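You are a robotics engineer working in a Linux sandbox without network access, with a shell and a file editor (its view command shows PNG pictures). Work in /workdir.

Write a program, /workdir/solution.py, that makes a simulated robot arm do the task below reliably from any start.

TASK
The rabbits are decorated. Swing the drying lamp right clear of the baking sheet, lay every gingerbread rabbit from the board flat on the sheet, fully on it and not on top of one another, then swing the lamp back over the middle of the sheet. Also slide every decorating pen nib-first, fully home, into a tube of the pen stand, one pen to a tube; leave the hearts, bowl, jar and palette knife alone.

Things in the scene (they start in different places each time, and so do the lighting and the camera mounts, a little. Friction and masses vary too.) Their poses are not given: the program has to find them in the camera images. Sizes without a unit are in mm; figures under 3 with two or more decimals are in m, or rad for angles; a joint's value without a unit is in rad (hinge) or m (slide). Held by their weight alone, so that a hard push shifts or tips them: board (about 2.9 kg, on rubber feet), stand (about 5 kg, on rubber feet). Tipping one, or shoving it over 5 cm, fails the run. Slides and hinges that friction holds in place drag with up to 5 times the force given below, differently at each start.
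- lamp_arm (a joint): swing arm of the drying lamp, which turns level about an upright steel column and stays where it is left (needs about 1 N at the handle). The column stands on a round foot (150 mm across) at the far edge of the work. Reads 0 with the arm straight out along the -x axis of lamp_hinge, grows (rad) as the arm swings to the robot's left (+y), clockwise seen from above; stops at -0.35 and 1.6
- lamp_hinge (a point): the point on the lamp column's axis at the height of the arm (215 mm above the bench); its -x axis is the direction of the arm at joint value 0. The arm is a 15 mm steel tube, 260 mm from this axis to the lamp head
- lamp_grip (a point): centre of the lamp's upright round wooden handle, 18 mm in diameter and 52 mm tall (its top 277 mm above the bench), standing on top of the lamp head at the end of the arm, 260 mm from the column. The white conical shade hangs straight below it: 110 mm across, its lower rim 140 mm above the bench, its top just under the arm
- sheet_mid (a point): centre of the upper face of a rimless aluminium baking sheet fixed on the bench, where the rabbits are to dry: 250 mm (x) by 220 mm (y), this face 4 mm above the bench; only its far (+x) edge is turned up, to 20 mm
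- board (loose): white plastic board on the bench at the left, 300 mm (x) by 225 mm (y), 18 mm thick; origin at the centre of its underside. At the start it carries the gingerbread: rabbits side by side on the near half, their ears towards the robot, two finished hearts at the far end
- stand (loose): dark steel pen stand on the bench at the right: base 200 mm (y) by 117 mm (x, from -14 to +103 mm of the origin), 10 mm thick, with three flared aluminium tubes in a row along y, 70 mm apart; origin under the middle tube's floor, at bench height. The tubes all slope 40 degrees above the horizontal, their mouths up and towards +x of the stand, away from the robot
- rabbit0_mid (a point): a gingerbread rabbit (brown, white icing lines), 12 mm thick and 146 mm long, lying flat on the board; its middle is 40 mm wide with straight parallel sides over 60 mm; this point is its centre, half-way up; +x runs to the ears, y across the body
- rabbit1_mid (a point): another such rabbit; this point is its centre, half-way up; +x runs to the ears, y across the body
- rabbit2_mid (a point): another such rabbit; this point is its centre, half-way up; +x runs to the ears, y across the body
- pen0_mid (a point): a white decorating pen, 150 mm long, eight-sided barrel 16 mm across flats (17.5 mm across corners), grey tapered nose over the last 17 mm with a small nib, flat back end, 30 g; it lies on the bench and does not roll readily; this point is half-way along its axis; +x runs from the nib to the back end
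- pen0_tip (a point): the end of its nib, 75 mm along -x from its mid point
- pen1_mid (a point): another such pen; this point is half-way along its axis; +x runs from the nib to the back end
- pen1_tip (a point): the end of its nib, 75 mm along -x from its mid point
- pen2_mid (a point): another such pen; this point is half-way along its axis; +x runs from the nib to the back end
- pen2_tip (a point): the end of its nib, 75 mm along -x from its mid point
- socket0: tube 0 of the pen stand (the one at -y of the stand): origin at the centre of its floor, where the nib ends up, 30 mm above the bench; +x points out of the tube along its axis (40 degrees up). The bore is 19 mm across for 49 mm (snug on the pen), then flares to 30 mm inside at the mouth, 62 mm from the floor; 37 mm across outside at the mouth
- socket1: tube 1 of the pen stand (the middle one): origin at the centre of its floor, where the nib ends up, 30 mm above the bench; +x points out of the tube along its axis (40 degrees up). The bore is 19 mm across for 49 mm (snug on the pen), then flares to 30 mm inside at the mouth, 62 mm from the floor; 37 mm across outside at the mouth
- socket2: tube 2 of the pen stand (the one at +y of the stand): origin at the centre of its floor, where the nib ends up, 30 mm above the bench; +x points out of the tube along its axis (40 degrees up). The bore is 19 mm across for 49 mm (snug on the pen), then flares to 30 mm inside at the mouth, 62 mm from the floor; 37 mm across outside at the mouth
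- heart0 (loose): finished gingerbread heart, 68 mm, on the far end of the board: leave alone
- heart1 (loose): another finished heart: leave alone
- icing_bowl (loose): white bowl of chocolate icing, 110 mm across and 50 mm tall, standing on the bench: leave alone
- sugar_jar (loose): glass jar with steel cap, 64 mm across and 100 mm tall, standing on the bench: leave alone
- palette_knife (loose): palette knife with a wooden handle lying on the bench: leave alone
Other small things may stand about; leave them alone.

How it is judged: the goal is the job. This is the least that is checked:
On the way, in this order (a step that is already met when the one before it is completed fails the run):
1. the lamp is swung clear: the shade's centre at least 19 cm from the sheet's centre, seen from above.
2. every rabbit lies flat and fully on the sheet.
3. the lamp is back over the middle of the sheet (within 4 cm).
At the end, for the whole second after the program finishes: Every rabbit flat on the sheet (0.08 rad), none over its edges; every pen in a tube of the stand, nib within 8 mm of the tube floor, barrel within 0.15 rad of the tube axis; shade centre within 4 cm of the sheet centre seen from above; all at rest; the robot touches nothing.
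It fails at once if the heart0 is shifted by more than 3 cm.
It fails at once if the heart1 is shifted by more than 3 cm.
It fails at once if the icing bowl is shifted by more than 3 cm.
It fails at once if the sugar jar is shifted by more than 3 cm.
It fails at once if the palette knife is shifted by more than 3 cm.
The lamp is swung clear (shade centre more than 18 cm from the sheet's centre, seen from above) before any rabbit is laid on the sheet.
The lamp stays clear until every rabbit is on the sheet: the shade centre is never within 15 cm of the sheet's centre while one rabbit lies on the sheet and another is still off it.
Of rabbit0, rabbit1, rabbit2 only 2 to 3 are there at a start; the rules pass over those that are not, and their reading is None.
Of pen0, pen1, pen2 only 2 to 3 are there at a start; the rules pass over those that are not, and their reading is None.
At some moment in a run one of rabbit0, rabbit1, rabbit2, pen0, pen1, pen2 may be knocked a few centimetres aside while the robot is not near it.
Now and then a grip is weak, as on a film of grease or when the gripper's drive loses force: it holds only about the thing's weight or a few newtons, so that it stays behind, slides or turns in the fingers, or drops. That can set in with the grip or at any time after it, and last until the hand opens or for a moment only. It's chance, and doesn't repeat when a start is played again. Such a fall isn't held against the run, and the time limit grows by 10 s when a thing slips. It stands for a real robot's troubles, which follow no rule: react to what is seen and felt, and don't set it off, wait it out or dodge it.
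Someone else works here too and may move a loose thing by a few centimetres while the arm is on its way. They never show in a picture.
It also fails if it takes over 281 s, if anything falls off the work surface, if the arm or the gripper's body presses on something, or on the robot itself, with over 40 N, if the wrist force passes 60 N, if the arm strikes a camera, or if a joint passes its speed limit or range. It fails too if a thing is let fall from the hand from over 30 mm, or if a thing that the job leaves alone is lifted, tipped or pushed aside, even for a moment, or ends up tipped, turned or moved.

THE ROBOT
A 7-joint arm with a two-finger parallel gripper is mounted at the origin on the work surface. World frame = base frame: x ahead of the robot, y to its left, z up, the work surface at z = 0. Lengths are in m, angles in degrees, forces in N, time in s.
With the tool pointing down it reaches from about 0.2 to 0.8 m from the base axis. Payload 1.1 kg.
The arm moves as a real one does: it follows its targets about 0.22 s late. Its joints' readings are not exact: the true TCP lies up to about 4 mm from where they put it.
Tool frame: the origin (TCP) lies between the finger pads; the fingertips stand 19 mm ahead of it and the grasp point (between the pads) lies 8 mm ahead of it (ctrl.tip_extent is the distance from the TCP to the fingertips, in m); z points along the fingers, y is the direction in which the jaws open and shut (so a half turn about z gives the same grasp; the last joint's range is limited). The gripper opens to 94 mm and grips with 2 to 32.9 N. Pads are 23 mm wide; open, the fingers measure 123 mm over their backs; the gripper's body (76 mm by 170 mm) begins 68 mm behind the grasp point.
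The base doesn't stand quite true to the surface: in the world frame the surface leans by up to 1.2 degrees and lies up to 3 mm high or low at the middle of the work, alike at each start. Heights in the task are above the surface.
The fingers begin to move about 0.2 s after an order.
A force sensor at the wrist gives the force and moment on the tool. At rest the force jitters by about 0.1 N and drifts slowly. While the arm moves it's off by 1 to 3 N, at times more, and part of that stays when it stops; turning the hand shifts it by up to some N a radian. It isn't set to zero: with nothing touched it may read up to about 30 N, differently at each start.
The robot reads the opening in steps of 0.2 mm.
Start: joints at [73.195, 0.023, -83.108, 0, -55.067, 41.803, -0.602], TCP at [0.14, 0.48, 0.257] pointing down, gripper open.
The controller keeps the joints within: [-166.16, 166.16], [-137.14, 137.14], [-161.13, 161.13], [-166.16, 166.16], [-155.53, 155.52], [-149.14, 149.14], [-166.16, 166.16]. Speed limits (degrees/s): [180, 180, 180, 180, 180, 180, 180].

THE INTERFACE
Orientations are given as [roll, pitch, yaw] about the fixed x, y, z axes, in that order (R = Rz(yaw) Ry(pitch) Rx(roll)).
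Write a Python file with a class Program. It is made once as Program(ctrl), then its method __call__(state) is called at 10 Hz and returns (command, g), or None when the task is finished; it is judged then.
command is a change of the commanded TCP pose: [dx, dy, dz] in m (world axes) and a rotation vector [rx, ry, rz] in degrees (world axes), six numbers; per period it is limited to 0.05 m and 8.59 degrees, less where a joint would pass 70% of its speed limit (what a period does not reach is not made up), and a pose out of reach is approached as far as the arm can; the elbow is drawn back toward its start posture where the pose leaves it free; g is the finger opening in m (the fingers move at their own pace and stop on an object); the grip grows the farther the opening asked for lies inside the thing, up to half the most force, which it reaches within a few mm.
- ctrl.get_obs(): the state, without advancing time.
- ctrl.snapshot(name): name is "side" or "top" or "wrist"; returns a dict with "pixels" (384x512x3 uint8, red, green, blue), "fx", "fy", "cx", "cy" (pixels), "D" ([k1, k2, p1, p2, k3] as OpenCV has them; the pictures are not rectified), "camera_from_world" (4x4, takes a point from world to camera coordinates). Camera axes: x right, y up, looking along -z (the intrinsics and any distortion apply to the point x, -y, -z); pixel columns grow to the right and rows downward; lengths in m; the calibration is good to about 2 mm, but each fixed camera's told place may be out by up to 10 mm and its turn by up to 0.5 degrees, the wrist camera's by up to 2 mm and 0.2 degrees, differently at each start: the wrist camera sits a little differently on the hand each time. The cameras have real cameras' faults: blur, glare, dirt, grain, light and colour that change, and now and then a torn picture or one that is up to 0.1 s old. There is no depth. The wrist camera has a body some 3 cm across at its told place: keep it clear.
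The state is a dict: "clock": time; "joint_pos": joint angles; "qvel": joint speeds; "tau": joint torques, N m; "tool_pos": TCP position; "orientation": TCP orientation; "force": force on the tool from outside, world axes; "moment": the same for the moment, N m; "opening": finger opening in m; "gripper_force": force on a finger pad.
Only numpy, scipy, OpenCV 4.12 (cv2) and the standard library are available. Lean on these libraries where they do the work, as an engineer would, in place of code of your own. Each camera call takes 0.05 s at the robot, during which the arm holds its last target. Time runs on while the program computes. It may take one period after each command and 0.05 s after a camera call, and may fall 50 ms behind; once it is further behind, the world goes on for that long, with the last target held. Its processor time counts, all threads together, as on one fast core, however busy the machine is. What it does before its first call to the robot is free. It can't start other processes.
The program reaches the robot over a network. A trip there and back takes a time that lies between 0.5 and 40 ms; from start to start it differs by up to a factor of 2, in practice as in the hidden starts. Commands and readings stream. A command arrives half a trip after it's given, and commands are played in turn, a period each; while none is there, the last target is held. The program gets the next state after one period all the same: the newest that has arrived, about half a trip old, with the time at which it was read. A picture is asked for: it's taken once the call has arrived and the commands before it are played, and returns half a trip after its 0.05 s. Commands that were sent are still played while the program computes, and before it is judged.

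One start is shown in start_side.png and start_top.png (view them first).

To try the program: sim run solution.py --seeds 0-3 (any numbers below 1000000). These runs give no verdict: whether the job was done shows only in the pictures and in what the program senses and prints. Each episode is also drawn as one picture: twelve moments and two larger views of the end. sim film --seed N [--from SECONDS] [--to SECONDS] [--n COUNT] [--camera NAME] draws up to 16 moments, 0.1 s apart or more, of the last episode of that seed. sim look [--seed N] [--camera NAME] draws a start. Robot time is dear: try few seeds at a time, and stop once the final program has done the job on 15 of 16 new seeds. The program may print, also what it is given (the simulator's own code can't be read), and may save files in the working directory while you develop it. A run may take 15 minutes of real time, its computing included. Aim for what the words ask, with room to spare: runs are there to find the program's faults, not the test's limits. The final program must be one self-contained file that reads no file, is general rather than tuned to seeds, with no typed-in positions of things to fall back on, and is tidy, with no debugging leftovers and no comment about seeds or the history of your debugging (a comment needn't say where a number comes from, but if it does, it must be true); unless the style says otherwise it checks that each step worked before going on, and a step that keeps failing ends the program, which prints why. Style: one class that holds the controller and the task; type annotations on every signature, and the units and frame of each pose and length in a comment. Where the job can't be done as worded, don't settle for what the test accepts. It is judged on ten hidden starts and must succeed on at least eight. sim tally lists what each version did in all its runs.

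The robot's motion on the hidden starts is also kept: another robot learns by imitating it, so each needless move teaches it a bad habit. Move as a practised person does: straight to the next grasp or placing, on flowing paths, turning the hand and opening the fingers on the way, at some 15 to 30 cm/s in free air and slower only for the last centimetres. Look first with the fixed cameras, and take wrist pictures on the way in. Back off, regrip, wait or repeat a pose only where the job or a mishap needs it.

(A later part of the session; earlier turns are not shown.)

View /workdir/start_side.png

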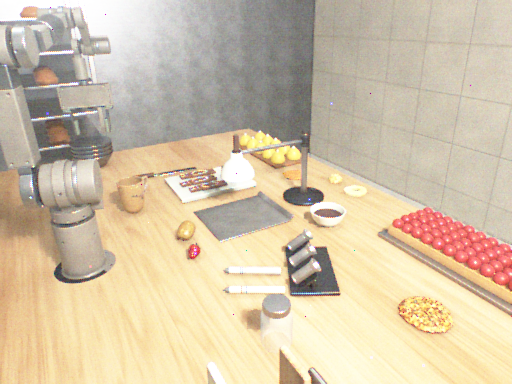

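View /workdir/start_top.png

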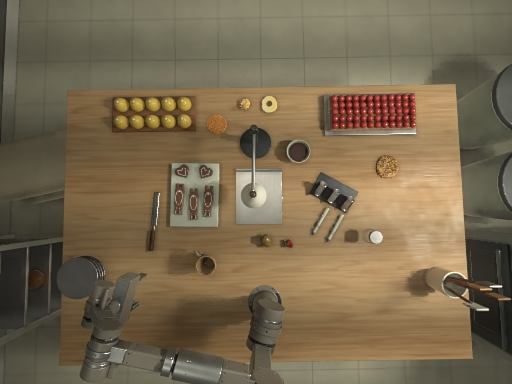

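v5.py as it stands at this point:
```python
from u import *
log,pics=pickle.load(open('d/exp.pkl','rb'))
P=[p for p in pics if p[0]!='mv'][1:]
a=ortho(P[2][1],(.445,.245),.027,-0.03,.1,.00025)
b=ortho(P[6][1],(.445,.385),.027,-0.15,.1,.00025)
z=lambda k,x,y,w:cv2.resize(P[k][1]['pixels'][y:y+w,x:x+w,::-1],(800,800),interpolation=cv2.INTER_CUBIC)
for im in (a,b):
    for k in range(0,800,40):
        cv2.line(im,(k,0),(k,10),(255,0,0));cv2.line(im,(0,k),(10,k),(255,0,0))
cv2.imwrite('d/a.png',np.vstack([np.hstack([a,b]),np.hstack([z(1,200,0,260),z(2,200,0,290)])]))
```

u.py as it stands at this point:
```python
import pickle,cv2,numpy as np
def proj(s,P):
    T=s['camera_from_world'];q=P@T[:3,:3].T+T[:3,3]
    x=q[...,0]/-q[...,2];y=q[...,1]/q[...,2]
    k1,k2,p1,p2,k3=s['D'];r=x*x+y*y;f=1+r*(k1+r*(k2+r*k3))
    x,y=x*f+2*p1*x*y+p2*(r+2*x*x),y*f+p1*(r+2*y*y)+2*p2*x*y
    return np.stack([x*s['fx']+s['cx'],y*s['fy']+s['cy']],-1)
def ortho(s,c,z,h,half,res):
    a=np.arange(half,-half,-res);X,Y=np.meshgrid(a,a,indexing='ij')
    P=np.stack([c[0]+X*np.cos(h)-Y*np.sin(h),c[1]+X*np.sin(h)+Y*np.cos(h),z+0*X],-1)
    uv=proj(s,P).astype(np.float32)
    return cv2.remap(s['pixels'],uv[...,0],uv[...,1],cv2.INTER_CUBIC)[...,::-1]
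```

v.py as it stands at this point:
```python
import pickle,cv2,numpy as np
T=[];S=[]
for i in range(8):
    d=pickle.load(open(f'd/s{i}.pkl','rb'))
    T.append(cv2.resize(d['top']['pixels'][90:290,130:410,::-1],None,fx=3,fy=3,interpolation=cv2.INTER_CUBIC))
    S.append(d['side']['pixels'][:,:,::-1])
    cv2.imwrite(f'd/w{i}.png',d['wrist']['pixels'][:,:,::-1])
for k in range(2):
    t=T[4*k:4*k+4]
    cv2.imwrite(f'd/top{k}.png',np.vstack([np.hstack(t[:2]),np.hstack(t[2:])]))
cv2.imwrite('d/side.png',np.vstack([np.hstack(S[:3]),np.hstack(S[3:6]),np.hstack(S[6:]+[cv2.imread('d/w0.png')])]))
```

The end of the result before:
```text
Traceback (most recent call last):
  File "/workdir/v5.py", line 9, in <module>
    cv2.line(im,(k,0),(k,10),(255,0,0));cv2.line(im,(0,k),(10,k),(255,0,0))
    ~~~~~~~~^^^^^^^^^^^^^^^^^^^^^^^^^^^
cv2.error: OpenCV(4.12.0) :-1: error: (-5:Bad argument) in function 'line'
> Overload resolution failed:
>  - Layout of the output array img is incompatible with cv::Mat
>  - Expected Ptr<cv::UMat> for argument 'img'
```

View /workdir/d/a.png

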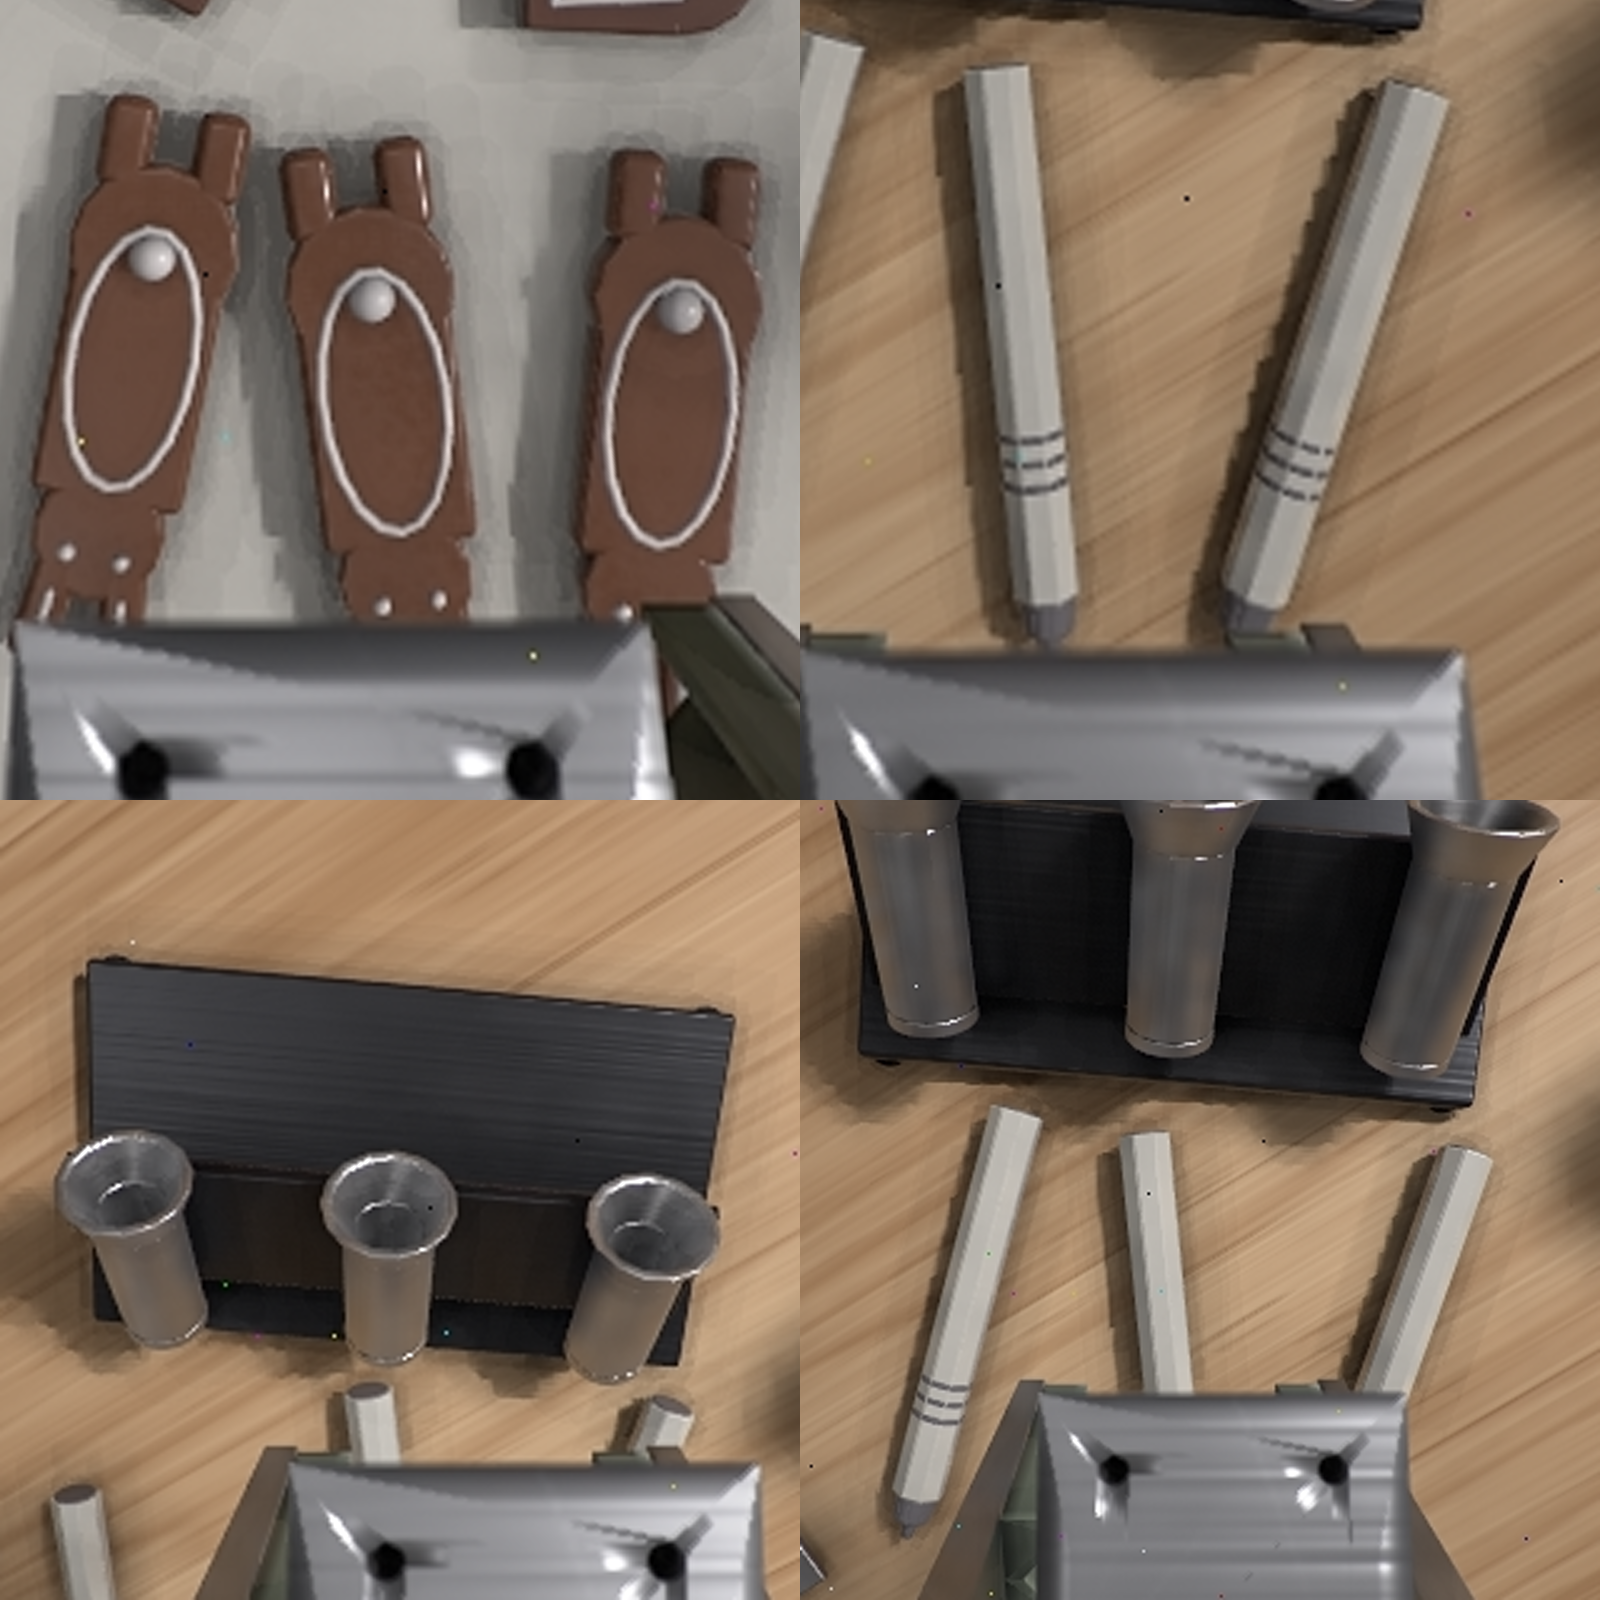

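```bash
cd /workdir; sed -i 's/INTER_CUBIC)\[...,::-1\]/INTER_CUBIC)[...,::-1].copy()/' u.py; python3 v5.py
```

View /workdir/d/a.png

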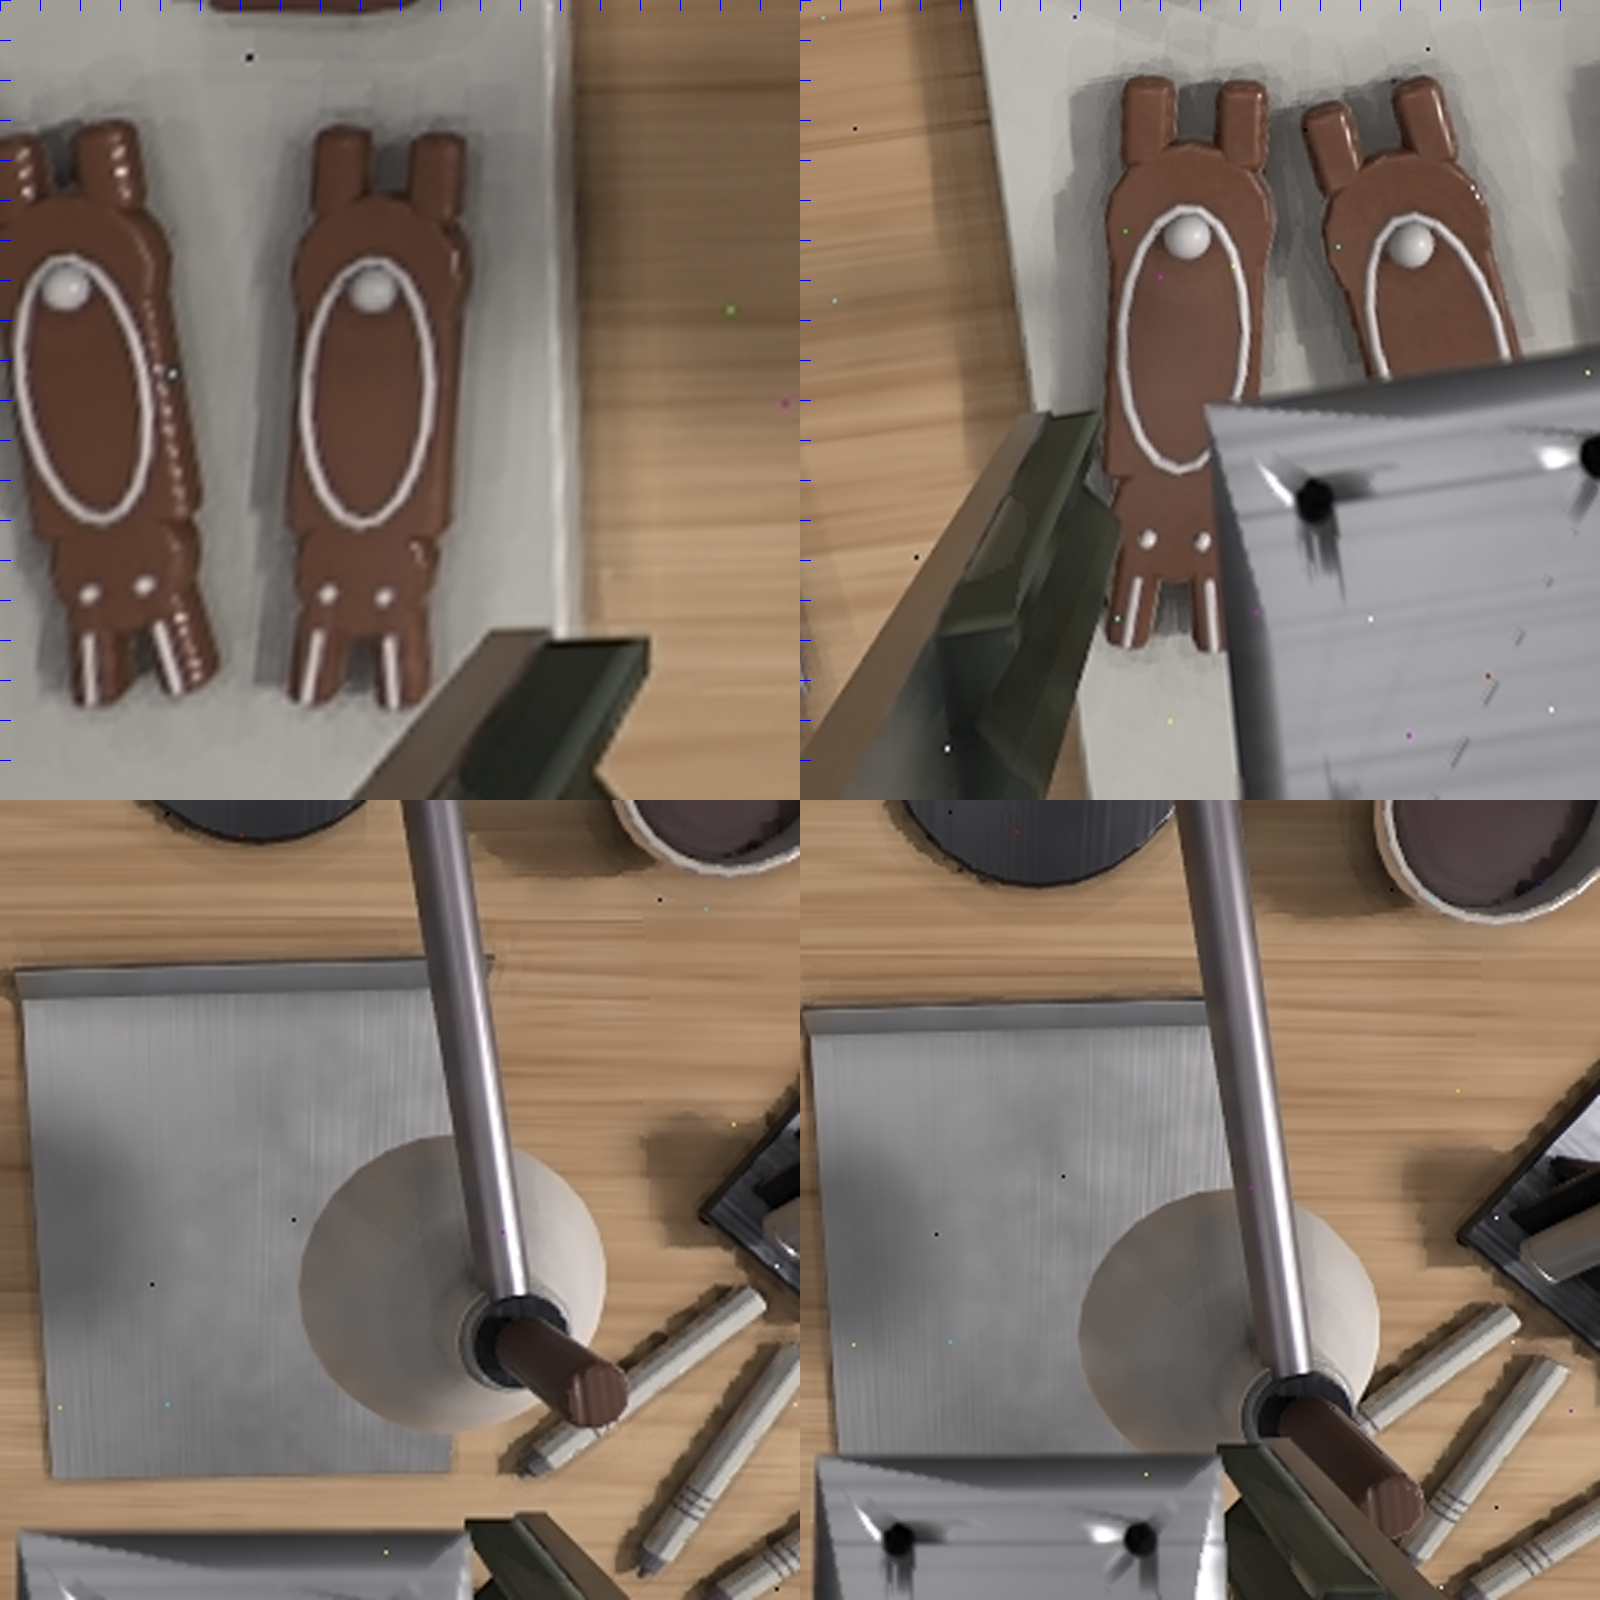

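```bash
cd /workdir; cat > part1.py <<'E'
"""Lays gingerbread rabbits on a baking sheet under a swing lamp and stows the decorating pens.

Lengths are in m, angles in rad, forces in N and times in s, unless a comment says otherwise.
A "pose" is [x, y, z, yaw, pitch] in the world frame: the thing's frame is turned by yaw about
the vertical, then its +x axis is raised by pitch.
A "hand pose" is the pose of the grasp point, with +x towards the wrist camera and the fingers
pointing along -z, so that a positive pitch points the fingers forwards.
"""
from typing import Any, Callable, Generator, Optional

import cv2
import numpy as np
from scipy.optimize import least_squares
from scipy.spatial.transform import Rotation

Array = np.ndarray
Shot = dict[str, Any]           # a snapshot, with the extra entries that develop() adds
Outline = Callable[[Array], Array]  # eye position -> edge pieces, both in the thing's frame
Order = tuple[Array, float]     # command and finger opening, as the controller takes them
Steps = Generator[Order, None, Any]

cv2.setNumThreads(1)

# Sizes of the things, m in each thing's own frame; heights are above the bench.
SHEET_HALF = np.array([0.125, 0.110])
SHEET_TOP, SHEET_LIP = 0.004, 0.020
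BOARD_HALF = np.array([0.150, 0.1125])
BOARD_TOP = 0.018
RABBIT_HALF = np.array([0.073, 0.021])
RABBIT_WIDTH, RABBIT_THICK = 0.040, 0.012
RABBIT_SIDE = 1e-3 * np.array([(55.5, 0), (55, 5), (73, 6), (72, 16), (48, 14.5), (38, 17.5),
                               (30, 16), (29, 20), (-28, 20), (-38, 21), (-47, 17.5), (-50, 18),
                               (-73, 18), (-73, 6), (-56, 5), (-57, 0)])
PEN_HALF, PEN_NOSE, PEN_WIDTH = 0.075, 0.017, 0.016
STAND_NEAR, STAND_FAR, STAND_HALF, STAND_TOP = -0.014, 0.103, 0.100, 0.010
TUBE_SLOPE, TUBE_FLOOR, TUBE_LENGTH = np.radians(40.0), 0.030, 0.062
TUBE_RADIUS, MOUTH_RADIUS = 0.0130, 0.0185
TUBE_ROW = (0.070, 0.0, -0.070)
LAMP_ARM, LAMP_HEIGHT, HANDLE_TOP, HANDLE_WIDTH = 0.260, 0.215, 0.277, 0.018
FOOT_RADIUS, SHADE_RADIUS, SHADE_RIM = 0.075, 0.055, 0.140

# Weights on log (red, green, blue) under which a thing is brighter than what surrounds it.
GREY = (-1.0, 0.0, 1.0)
DARK = (-0.4, -0.1, 0.0)
BROWN = (0.9, -0.7, -0.5)
WHITE = (-0.6, 0.0, 1.0)
ANY = (0.0, 0.0, 0.0)           # an edge whose contrast may go either way

HAND_ROW = 228                  # pixel row of the wrist picture below which the gripper shows


# ---------------------------------------------------------------------------------- geometry

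def wrap(angle: float, period: float = 2 * np.pi) -> float:
    """The equivalent angle nearest to zero."""
    return (angle + period / 2) % period - period / 2


def axes(pose: Array) -> Array:
    """Rotation matrix of a pose: its x, y and z axes as columns, in the world frame."""
    cy, sy, cp, sp = np.cos(pose[3]), np.sin(pose[3]), np.cos(pose[4]), np.sin(pose[4])
    return np.array([[cy * cp, -sy, -cy * sp], [sy * cp, cy, -sy * sp], [sp, 0.0, cp]])


def to_world(pose: Array, points: Array) -> Array:
    """Points (m) in the frame of the pose -> world frame."""
    return np.asarray(points) @ axes(pose).T + pose[:3]


def to_local(pose: Array, points: Array) -> Array:
    """Points (m) in the world frame -> frame of the pose."""
    return (np.asarray(points) - pose[:3]) @ axes(pose)


def shifted(pose: Array, x: float = 0.0, y: float = 0.0, z: float = 0.0) -> Array:
    """The pose moved along its own axes (m)."""
    return np.r_[to_world(pose, [x, y, z]), pose[3:]]


def raised(pose: Array, height: float) -> Array:
    """The pose moved along world z (m)."""
    return pose + [0.0, 0.0, height, 0.0, 0.0]


def apart(a: Array, b: Array) -> float:
    """Distance (m) between two world poses or points, seen from above."""
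    return float(np.linalg.norm(a[:2] - b[:2]))


def unit(vectors: Array) -> Array:
    """The vectors scaled to length one."""
    return vectors / (np.linalg.norm(vectors, axis=-1, keepdims=True) + 1e-12)


# ---------------------------------------------------------------------------------- outlines
# An outline is an array of short edge pieces, one a row: start point, end point (m, thing's
# frame) and colour weights. Seen from the eye, the thing lies to the left of each piece.

def edge(points: Array, colour: tuple, step: float = 0.004) -> Array:
    """Pieces about `step` (m) long along a polyline."""
    points = np.asarray(points, float)
    spans = np.diff(points, axis=0)
    counts = np.maximum(1, np.rint(np.linalg.norm(spans, axis=1) / step)).astype(int)
    pieces = np.repeat(spans / counts[:, None], counts, axis=0)
    ends = points[0] + np.cumsum(pieces, axis=0)
    return np.hstack([ends - pieces, ends, np.tile(colour, (len(ends), 1))])


def slab(corners: Array, low: float, high: float, eye: Array, colour: tuple, step: float) -> Array:
    """Silhouette of an upright prism over an anticlockwise polygon, between two heights (m)."""
    pieces = edge(np.c_[np.r_[corners, corners[:1]], np.full(len(corners) + 1, high)], colour, step)
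    along, sight = pieces[:, 3:5] - pieces[:, :2], eye[:2] - pieces[:, :2]
    faces_eye = along[:, 1] * sight[:, 0] > along[:, 0] * sight[:, 1]
    pieces[faces_eye, 2] = pieces[faces_eye, 5] = low
    return pieces


def ring(centre: Array, radius: float, colour: tuple, slope: float = 0.0) -> Array:
    """A circle (m) whose own x axis is raised by `slope`."""
    turn = np.linspace(0.0, 2 * np.pi, 29)
    circle = radius * np.c_[np.cos(turn), np.sin(turn), 0 * turn]
    return edge(to_world(np.r_[centre, 0.0, slope], circle), colour, radius)


def rod(start: Array, end: Array, radius: float, eye: Array, colour: tuple, step: float) -> Array:
    """The two silhouette lines of a cylinder (m)."""
    start, end = np.asarray(start, float), np.asarray(end, float)
    side = radius * unit(np.cross(end - start, eye - start))
    return np.vstack([edge([start + side, end + side], colour, step),
                      edge([end - side, start - side], colour, step)])


def rectangle(half: Array) -> Array:
    """Corners (m), anticlockwise, of a rectangle about the origin."""
    return half * np.array([(1, 1), (-1, 1), (-1, -1), (1, -1)])


def sheet_outline(eye: Array) -> Array:
    """Baking sheet; origin on the bench under its middle."""
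    pieces = slab(rectangle(SHEET_HALF), 0.0, SHEET_TOP, eye, GREY, 0.008)
    lip = (pieces[:, [0, 3]] > SHEET_HALF[0] - 1e-6).all(axis=1)
    pieces[lip, 2] = pieces[lip, 5] = SHEET_LIP
    return pieces


def board_outline(eye: Array) -> Array:
    """Board; origin on the bench under its middle."""
    return slab(rectangle(BOARD_HALF), 0.002, BOARD_TOP, eye, GREY, 0.008)


def rabbit_outline(eye: Array) -> Array:
    """Rabbit; origin at its centre, half-way up, +x to the ears."""
    corners = np.r_[RABBIT_SIDE[:-1], RABBIT_SIDE[:0:-1] * (1, -1)]
    return slab(corners, -RABBIT_THICK / 2, RABBIT_THICK / 2, eye, BROWN, 0.004)


def pen_outline(eye: Array) -> Array:
    """Pen; origin half-way along its axis, +x to the back end."""
    neck, radius = PEN_NOSE - PEN_HALF, 0.0083
    side = unit(np.cross([1.0, 0.0, 0.0], eye))
    up = np.cross(side, [1.0, 0.0, 0.0])
    turn = np.linspace(-0.9, 0.9, 7)[:, None]
    arc = radius * (np.cos(turn) * up * (1 if eye[0] < PEN_HALF else -1) - np.sin(turn) * side)
    nose = [(neck, 0, 0) - radius * side, (-PEN_HALF, 0, 0), (neck, 0, 0) + radius * side]
    return np.vstack([rod([neck, 0, 0], [PEN_HALF, 0, 0], radius, eye, WHITE, 0.004),
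                      edge(arc + (PEN_HALF, 0, 0), WHITE), edge(nose, GREY)])


def stand_outline(eye: Array) -> Array:
    """Base of the pen stand; origin on the bench under the middle tube's floor."""
    corners = rectangle(np.array([(STAND_FAR - STAND_NEAR) / 2, STAND_HALF]))
    return slab(corners + ((STAND_FAR + STAND_NEAR) / 2, 0), 0.002, STAND_TOP, eye, DARK, 0.005)


def stand_and_tubes_outline(eye: Array) -> Array:
    """The pen stand with its tubes, in the frame of stand_outline."""
    axis = np.array([np.cos(TUBE_SLOPE), 0.0, np.sin(TUBE_SLOPE)])
    parts = [stand_outline(eye)]
    for y in TUBE_ROW:
        floor = np.array([0.0, y, TUBE_FLOOR])
        parts += [ring(floor + TUBE_LENGTH * axis, MOUTH_RADIUS, ANY, TUBE_SLOPE - np.pi / 2),
                  rod(floor, floor + 0.04 * axis, TUBE_RADIUS, eye, ANY, 0.005)]
    return np.vstack(parts)


def foot_outline(eye: Array) -> Array:
    """Lamp foot; origin on the bench under the column."""
    turn = np.linspace(0.0, 2 * np.pi, 48, endpoint=False)
    return slab(FOOT_RADIUS * np.c_[np.cos(turn), np.sin(turn)], 0.0, 0.012, eye, DARK, 1.0)


def lamp_outline(eye: Array) -> Array:
    """Whole lamp; origin on the bench under the column, the arm along -x."""
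    return np.vstack([
        foot_outline(eye),
        rod([-0.03, 0, LAMP_HEIGHT], [0.03 - LAMP_ARM, 0, LAMP_HEIGHT], 0.0075, eye, ANY, 0.010),
        ring([-LAMP_ARM, 0, SHADE_RIM], SHADE_RADIUS, ANY),
        ring([-LAMP_ARM, 0, LAMP_HEIGHT + 0.005], 0.015, DARK),
        ring([-LAMP_ARM, 0, HANDLE_TOP], HANDLE_WIDTH / 2, ANY)])


# ------------------------------------------------------------------------------------ vision

def develop(snapshot: Shot, rows: int) -> Shot:
    """Adds the eye (m, world) and the colour and gradient images; `rows` rows are usable."""
    raw, median = snapshot["pixels"], cv2.medianBlur(snapshot["pixels"], 3)
    image = np.where(cv2.absdiff(raw, median) > 50, median, raw).astype(np.float32) + 10.0
    level = 8.0 * cv2.blur(image, (13, 13))
    return dict(snapshot, rows=rows, log=np.log(image),
                eye=np.linalg.inv(snapshot["camera_from_world"])[:3, 3],
                du=cv2.Sobel(image, cv2.CV_32F, 1, 0) / level,
                dv=cv2.Sobel(image, cv2.CV_32F, 0, 1) / level)


def project(shot: Shot, points: Array) -> Array:
    """World points (m) -> pixels (column, row); far outside the picture when out of sight."""
    seen = points @ shot["camera_from_world"][:3, :3].T + shot["camera_from_world"][:3, 3]
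    depth = np.maximum(-seen[..., 2], 1e-3)
    x, y = np.clip(seen[..., 0] / depth, -1.2, 1.2), np.clip(-seen[..., 1] / depth, -1.2, 1.2)
    k1, k2, p1, p2, k3 = shot["D"]
    r2 = x * x + y * y
    radial = 1 + r2 * (k1 + r2 * (k2 + r2 * k3))
    u = x * radial + 2 * p1 * x * y + p2 * (r2 + 2 * x * x)
    v = y * radial + p1 * (r2 + 2 * y * y) + 2 * p2 * x * y
    return np.stack([u * shot["fx"] + shot["cx"], v * shot["fy"] + shot["cy"]], axis=-1)


def visible(shot: Shot, pixels: Array) -> Array:
    """Which pixels lie in the usable part of the picture."""
    return ((pixels > 2) & (pixels < (shot["pixels"].shape[1] - 3, shot["rows"] - 3))).all(axis=-1)


def sample(image: Array, pixels: Array) -> Array:
    """The image interpolated at a grid of pixels."""
    return cv2.remap(image, pixels.astype(np.float32), None, cv2.INTER_LINEAR,
                     borderMode=cv2.BORDER_REPLICATE)


def search(shot: Shot, outline: Outline, centre: Array, reach: float, yaws: Array, cell: float,
           count: int = 1) -> list[Array]:
    """Rough world poses, best first, of level things within `reach` (m) of `centre` (m, world).

    Matches edge directions in a plan view of the picture with cells `cell` (m) wide.
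    """
    pieces = outline(np.array([0.0, 0.0, 10.0]))
    middles, along = (pieces[:, :2] + pieces[:, 3:5]) / 2, pieces[:, 3:5] - pieces[:, :2]
    margin = int(np.linalg.norm(middles, axis=1).max() / cell) + 2
    half = int(reach / cell)
    ticks = cell * np.arange(-half - margin, half + margin + 1)
    x, y = np.meshgrid(centre[0] + ticks, centre[1] + ticks, indexing="ij")
    pixels = project(shot, np.stack([x, y, np.full_like(x, centre[2] + pieces[:, 2].mean())], -1))
    plan = cv2.GaussianBlur(sample(shot["log"] @ pieces[0, 6:].astype(np.float32), pixels), (0, 0), 1)
    slope = np.dstack(np.gradient(plan)) * visible(shot, pixels)[..., None]
    slope /= np.hypot(np.linalg.norm(slope, axis=2, keepdims=True), 0.03)
    scores = []
    for yaw in yaws:
        turn = axes(np.array([0, 0, 0, yaw, 0]))[:2, :2]
        spots = np.rint(middles @ turn.T / cell).astype(int) + margin
        inward = unit(along @ turn.T)[:, ::-1] * (-1, 1)
        template = np.zeros((2 * margin + 1, 2 * margin + 1, 2), np.float32)
        np.add.at(template, (spots[:, 0], spots[:, 1]), inward)
        scores.append(cv2.matchTemplate(slope, template, cv2.TM_CCORR))
    best, which = np.max(scores, axis=0), np.argmax(scores, axis=0)
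    peaks = np.argwhere(best == cv2.dilate(best, np.ones((7, 7), np.uint8)))
    peaks = peaks[np.argsort(-best[peaks[:, 0], peaks[:, 1]])[:count]]
    return [np.array([centre[0] + cell * (i - half), centre[1] + cell * (j - half), centre[2],
                      yaws[which[i, j]], 0.0]) for i, j in peaks]


def edge_profiles(shot: Shot, outline: Outline, pose: Array, reach: int) -> tuple[Array, ...]:
    """Contrast across each visible piece of the outline, at -reach..reach pixels outwards.

    Also gives the pieces' middles (m, thing's frame), their pixels and their outward normals.
    """
    pieces = outline(to_local(pose, shot["eye"]))
    ends = project(shot, to_world(pose, pieces[:, :6].reshape(-1, 2, 3)))
    keep = visible(shot, ends).all(axis=1)
    pieces, ends = pieces[keep], ends[keep]
    pixels, normals = ends.mean(axis=1), unit(ends[:, 1] - ends[:, 0])[:, ::-1] * (-1, 1)
    contrast = np.zeros((len(pieces), 2 * reach + 1))
    if keep.any():
        spots = pixels[:, None] + np.arange(-reach, reach + 1)[:, None] * normals[:, None]
        rise = (sample(shot["du"], spots) * normals[:, None, :1]
                + sample(shot["dv"], spots) * normals[:, None, 1:])
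        contrast = np.where(pieces[:, 6:].any(axis=1)[:, None],
                            -np.einsum("nsc,nc->ns", rise, pieces[:, 6:]),
                            0.3 * np.linalg.norm(rise, axis=2))
    return contrast, (pieces[:, :3] + pieces[:, 3:6]) / 2, pixels, normals


def support(shot: Shot, outline: Outline, pose: Array) -> float:
    """How well the picture bears out the visible part of the outline at a world pose, 0 to 1."""
    contrast = edge_profiles(shot, outline, pose, 1)[0].max(axis=1)
    return float(np.clip(contrast / 0.05, 0.0, 1.0).sum() / max(len(contrast), 20))


def refine(shot: Shot, outline: Outline, pose: Array, spread: tuple,
           reaches: tuple = (5, 3, 2)) -> Array:
    """Fits a world pose to the picture's edges, looked for within `reaches` pixels in turn.

    `spread` (m, rad) is how far each of the pose's five numbers may be out.
    """
    prior, spread, scaled = pose, np.array(spread), np.zeros(5)
    for reach in reaches:
        contrast, points, pixels, normals = edge_profiles(shot, outline, pose, reach + 1)
        window = 1.0 - 0.5 * (np.arange(-reach, reach + 1) / reach) ** 2
        rows, peak = np.arange(len(points)), np.argmax(contrast[:, 1:-1] * window, axis=1) + 1
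        before, top, after = (contrast[rows, peak + k] for k in (-1, 0, 1))
        fraction = np.clip((after - before) / np.maximum(4 * top - 2 * (before + after), 1e-6), -1, 1)
        found = pixels + (peak - reach - 1 + fraction)[:, None] * normals
        weight = np.clip(top / 0.05, 0.0, 1.0)

        def misfit(trial: Array) -> Array:
            gaps = project(shot, to_world(prior + trial * spread, points)) - found
            return np.r_[weight * (gaps * normals).sum(axis=1), 0.5 * trial]

        scaled = least_squares(misfit, scaled, loss="cauchy", f_scale=reach / 4, max_nfev=6).x
        pose = prior + scaled * spread
    return pose
E
cat > tv.py <<'E'
from part1 import *
import pickle,time
np.set_printoptions(precision=4,suppress=True,linewidth=150)
def draw(sh,items,k=2,crop=None):
    im=cv2.resize(sh['pixels'][...,::-1],None,fx=k,fy=k,interpolation=cv2.INTER_CUBIC)
    for o,p in items:
        pc=o(to_local(p,sh['eye']));uv=project(sh,to_world(p,(pc[:,:3]+pc[:,3:6])/2))
        for u in uv: cv2.circle(im,tuple(np.rint(((u+.5)*k-.5)*8).astype(int)),5,(0,255,0),-1,cv2.LINE_AA,3)
    return im if crop is None else im[crop[0]*k:crop[1]*k,crop[2]*k:crop[3]*k]
def tile(im,n,f='d/a.png'):
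    im=list(im)
    while len(im)%n:im.append(im[0]*0)
    cv2.imwrite(f,np.vstack([np.hstack(im[i:i+n]) for i in range(0,len(im),n)]))
if __name__=='__main__':
  ims=[]
  for i in range(8):
    t=time.time()
    sh=develop(pickle.load(open(f'd/s{i}.pkl','rb'))['top'],384);it=[]
    C=np.array([.5,0,0]);F=(.02,.02,0,.1,0)
    def f(name,o,c,r,yaws,cell,n):
        R=[refine(sh,o,p,F,(2,2)) for p in search(sh,o,np.array(c),r,yaws,cell,n)]
        print(i,name,[round(support(sh,o,p),2) for p in R],R[0]);it.extend((o,p) for p in R if support(sh,o,p)>.5);return R[0]
    sheet=f('sheet',sheet_outline,C,.35,np.arange(-.2,.21,.05),.006,2)
    board=f('board',board_outline,[.5,.35,0],.3,np.arange(-.2,.21,.05),.006,2)
    stand=f('stand',stand_outline,[.45,-.35,0],.3,np.arange(-1.4,.6,.08),.006,2)
    foot=f('foot',foot_outline,sheet[:3]+[.26,0,0],.15,[0],.004,2)
    f('rab',rabbit_outline,board[:3]+[0,0,.024],.2,np.arange(0,6.28,.13),.004,5)
    f('pen',pen_outline,stand[:3]+[0,0,.008],.25,np.arange(0,6.28,.1),.004,5)
    ys=np.arange(-1.8,.6,.02);sc=[support(sh,lamp_outline,np.r_[foot[:3],y,0]) for y in ys]
    lamp=refine(sh,lamp_outline,np.r_[foot[:3],ys[np.argmax(sc)],0],F,(2,2));it.append((lamp_outline,lamp));print('lamp',lamp,max(sc),np.median(sc),apart(lamp,sheet),time.time()-t)
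    ims.append(draw(sh,it,4,(115,260,150,380)))
  tile(ims,2)
E
python3 tv.py
```

View /workdir/d/a.png

```text
0 sheet [0.95, 0.79] [ 0.5193  0.0403  0.     -0.0543  0.    ]
0 board [0.99, 0.71] [0.5294 0.3307 0.     0.0322 0.    ]
0 stand [1.0, 0.53] [ 0.458  -0.2891  0.     -0.5995  0.    ]
0 foot [0.93, 0.36] [0.7658 0.0246 0.     0.     0.    ]
0 rab [0.88, 0.86, 0.81, 0.73, 0.58] [0.4997 0.3279 0.024  3.2252 0.    ]
0 pen [0.96, 0.99, 0.95, 0.93, 0.96] [ 0.3346 -0.3116  0.008   2.6097  0.    ]
lamp [ 0.7644  0.0248  0.     -0.2485  0.    ] 0.8140320444672523 0.47334317868426595 0.24561872318535208 0.9623713493347168
1 sheet [0.99, 0.8] [0.5004 0.0492 0.     0.0524 0.    ]
1 board [1.0, 0.78] [ 0.4554  0.3388  0.     -0.0145  0.    ]
1 stand [1.0, 0.65] [ 0.4376 -0.2855  0.     -0.6603  0.    ]
1 foot [0.95, 0.53] [0.7506 0.0511 0.     0.0821 0.    ]
1 rab [0.97, 0.96, 0.94, 0.77, 0.66] [0.4227 0.3362 0.024  3.0061 0.    ]
1 pen [0.98, 0.98, 0.98, 0.92, 0.92] [ 0.3905 -0.1671  0.008   5.4844  0.    ]
lamp [0.7505 0.0512 0.     0.1562 0.    ] 0.9502565081631 0.5238760446546455 0.25013352818842916 0.8333065509796143
2 sheet [0.96, 0.85] [0.4776 0.0134 0.     0.029  0.    ]
2 board [1.0, 0.58] [ 0.4672  0.313   0.     -0.0074  0.    ]
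2 stand [1.0, 0.64] [ 0.4514 -0.3023  0.     -0.6229  0.    ]
2 foot [0.99, 0.5] [0.7392 0.0177 0.     0.0005 0.    ]
2 rab [0.92, 0.94, 0.9, 0.62, 0.84] [0.4391 0.2464 0.024  3.0572 0.    ]
2 pen [0.98, 0.98, 0.98, 0.94, 0.93] [ 0.3295 -0.3248  0.008   2.2896  0.    ]
lamp [0.7381 0.0174 0.     0.2383 0.    ] 0.9630894640069962 0.5452641612722864 0.26051112356519535 0.8954589366912842
3 sheet [0.99, 0.88] [ 0.511   0.0522  0.     -0.0108  0.    ]
3 board [1.0, 0.75] [ 0.4947  0.3324  0.     -0.0133  0.    ]
3 stand [1.0, 0.65] [ 0.4509 -0.2888  0.     -0.6304  0.    ]
3 foot [0.96, 0.45] [0.77   0.0326 0.     0.0839 0.    ]
3 rab [0.96, 0.95, 0.75, 0.69, 0.59] [0.4758 0.3304 0.024  3.1262 0.    ]
3 pen [0.97, 0.97, 0.97, 0.97, 0.95] [ 0.3348 -0.3022  0.008   2.7709  0.    ]
lamp [ 0.7694  0.0325  0.     -0.1179  0.    ] 0.9338681595278405 0.5359765315648928 0.25913207996457427 0.7835667133331299
4 sheet [0.99, 0.85] [ 0.5094  0.0276  0.     -0.0669  0.    ]
4 board [1.0, 0.62] [ 0.5124  0.3271  0.     -0.0066  0.    ]
4 stand [1.0, 0.67] [ 0.4641 -0.2965  0.     -0.5753  0.    ]
4 foot [0.94, 0.66] [ 0.7535  0.0291  0.     -0.0001  0.    ]
4 rab [0.94, 0.95, 0.95, 0.82, 0.73] [0.4867 0.3267 0.024  3.316  0.    ]
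4 pen [0.98, 1.0, 0.94, 0.94, 0.94] [ 0.3695 -0.2526  0.008   5.7005  0.    ]
lamp [ 0.7509  0.029   0.     -0.1049  0.    ] 0.9492371626349363 0.5694904772821316 0.24151782627421067 1.057091236114502
5 sheet [0.95, 0.86] [ 0.5088  0.0383  0.     -0.075   0.    ]
5 board [0.99, 0.66] [ 0.5314  0.3244  0.     -0.0082  0.    ]
5 stand [1.0, 0.78] [ 0.4657 -0.3045  0.     -0.5167  0.    ]
5 foot [0.98, 0.39] [0.7703 0.0344 0.     0.1502 0.    ]
5 rab [0.95, 0.92, 0.91, 0.67, 0.64] [0.5141 0.2601 0.024  3.1989 0.    ]
5 pen [0.97, 0.95, 0.95, 0.93, 0.88] [ 0.3706 -0.2645  0.008   5.674   0.    ]
lamp [0.7695 0.0347 0.     0.2291 0.    ] 0.9546995674662256 0.5558670092292735 0.2607460346096684 1.0181515216827393
6 sheet [0.93, 0.89] [0.5137 0.0318 0.     0.0094 0.    ]
6 board [1.0, 0.68] [ 0.4661  0.3096  0.     -0.0424  0.    ]
6 stand [1.0, 0.73] [ 0.4736 -0.3109  0.     -0.5825  0.    ]
6 foot [0.97, 0.53] [0.7584 0.0255 0.     0.007  0.    ]
6 rab [0.96, 0.93, 0.83, 0.62, 0.69] [0.4467 0.2445 0.024  2.9425 0.    ]
6 pen [0.95, 0.98, 0.85, 0.9, 0.89] [ 0.4373 -0.2138  0.008   2.4052  0.    ]
lamp [ 0.7567  0.0258  0.     -0.3076  0.    ] 0.9302558879870686 0.5337084237230543 0.24303742595229297 0.9756693840026855
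7 sheet [0.99, 0.81] [0.5145 0.027  0.     0.0032 0.    ]
7 board [1.0, 0.58] [ 0.4909  0.3154  0.     -0.0163  0.    ]
7 stand [1.0, 0.66] [ 0.4555 -0.3181  0.     -0.6355  0.    ]
7 foot [0.96, 0.54] [ 0.7628  0.0373  0.     -0.0025  0.    ]
7 rab [0.92, 0.91, 0.89, 0.7, 0.49] [0.4688 0.318  0.024  2.9573 0.    ]
7 pen [0.98, 0.99, 0.93, 0.9, 0.93] [ 0.3214 -0.3199  0.008   5.6633  0.    ]
lamp [0.7604 0.0372 0.     0.0871 0.    ] 0.9487089726571508 0.5402505748462989 0.24620330525167536 0.9844887256622314
```

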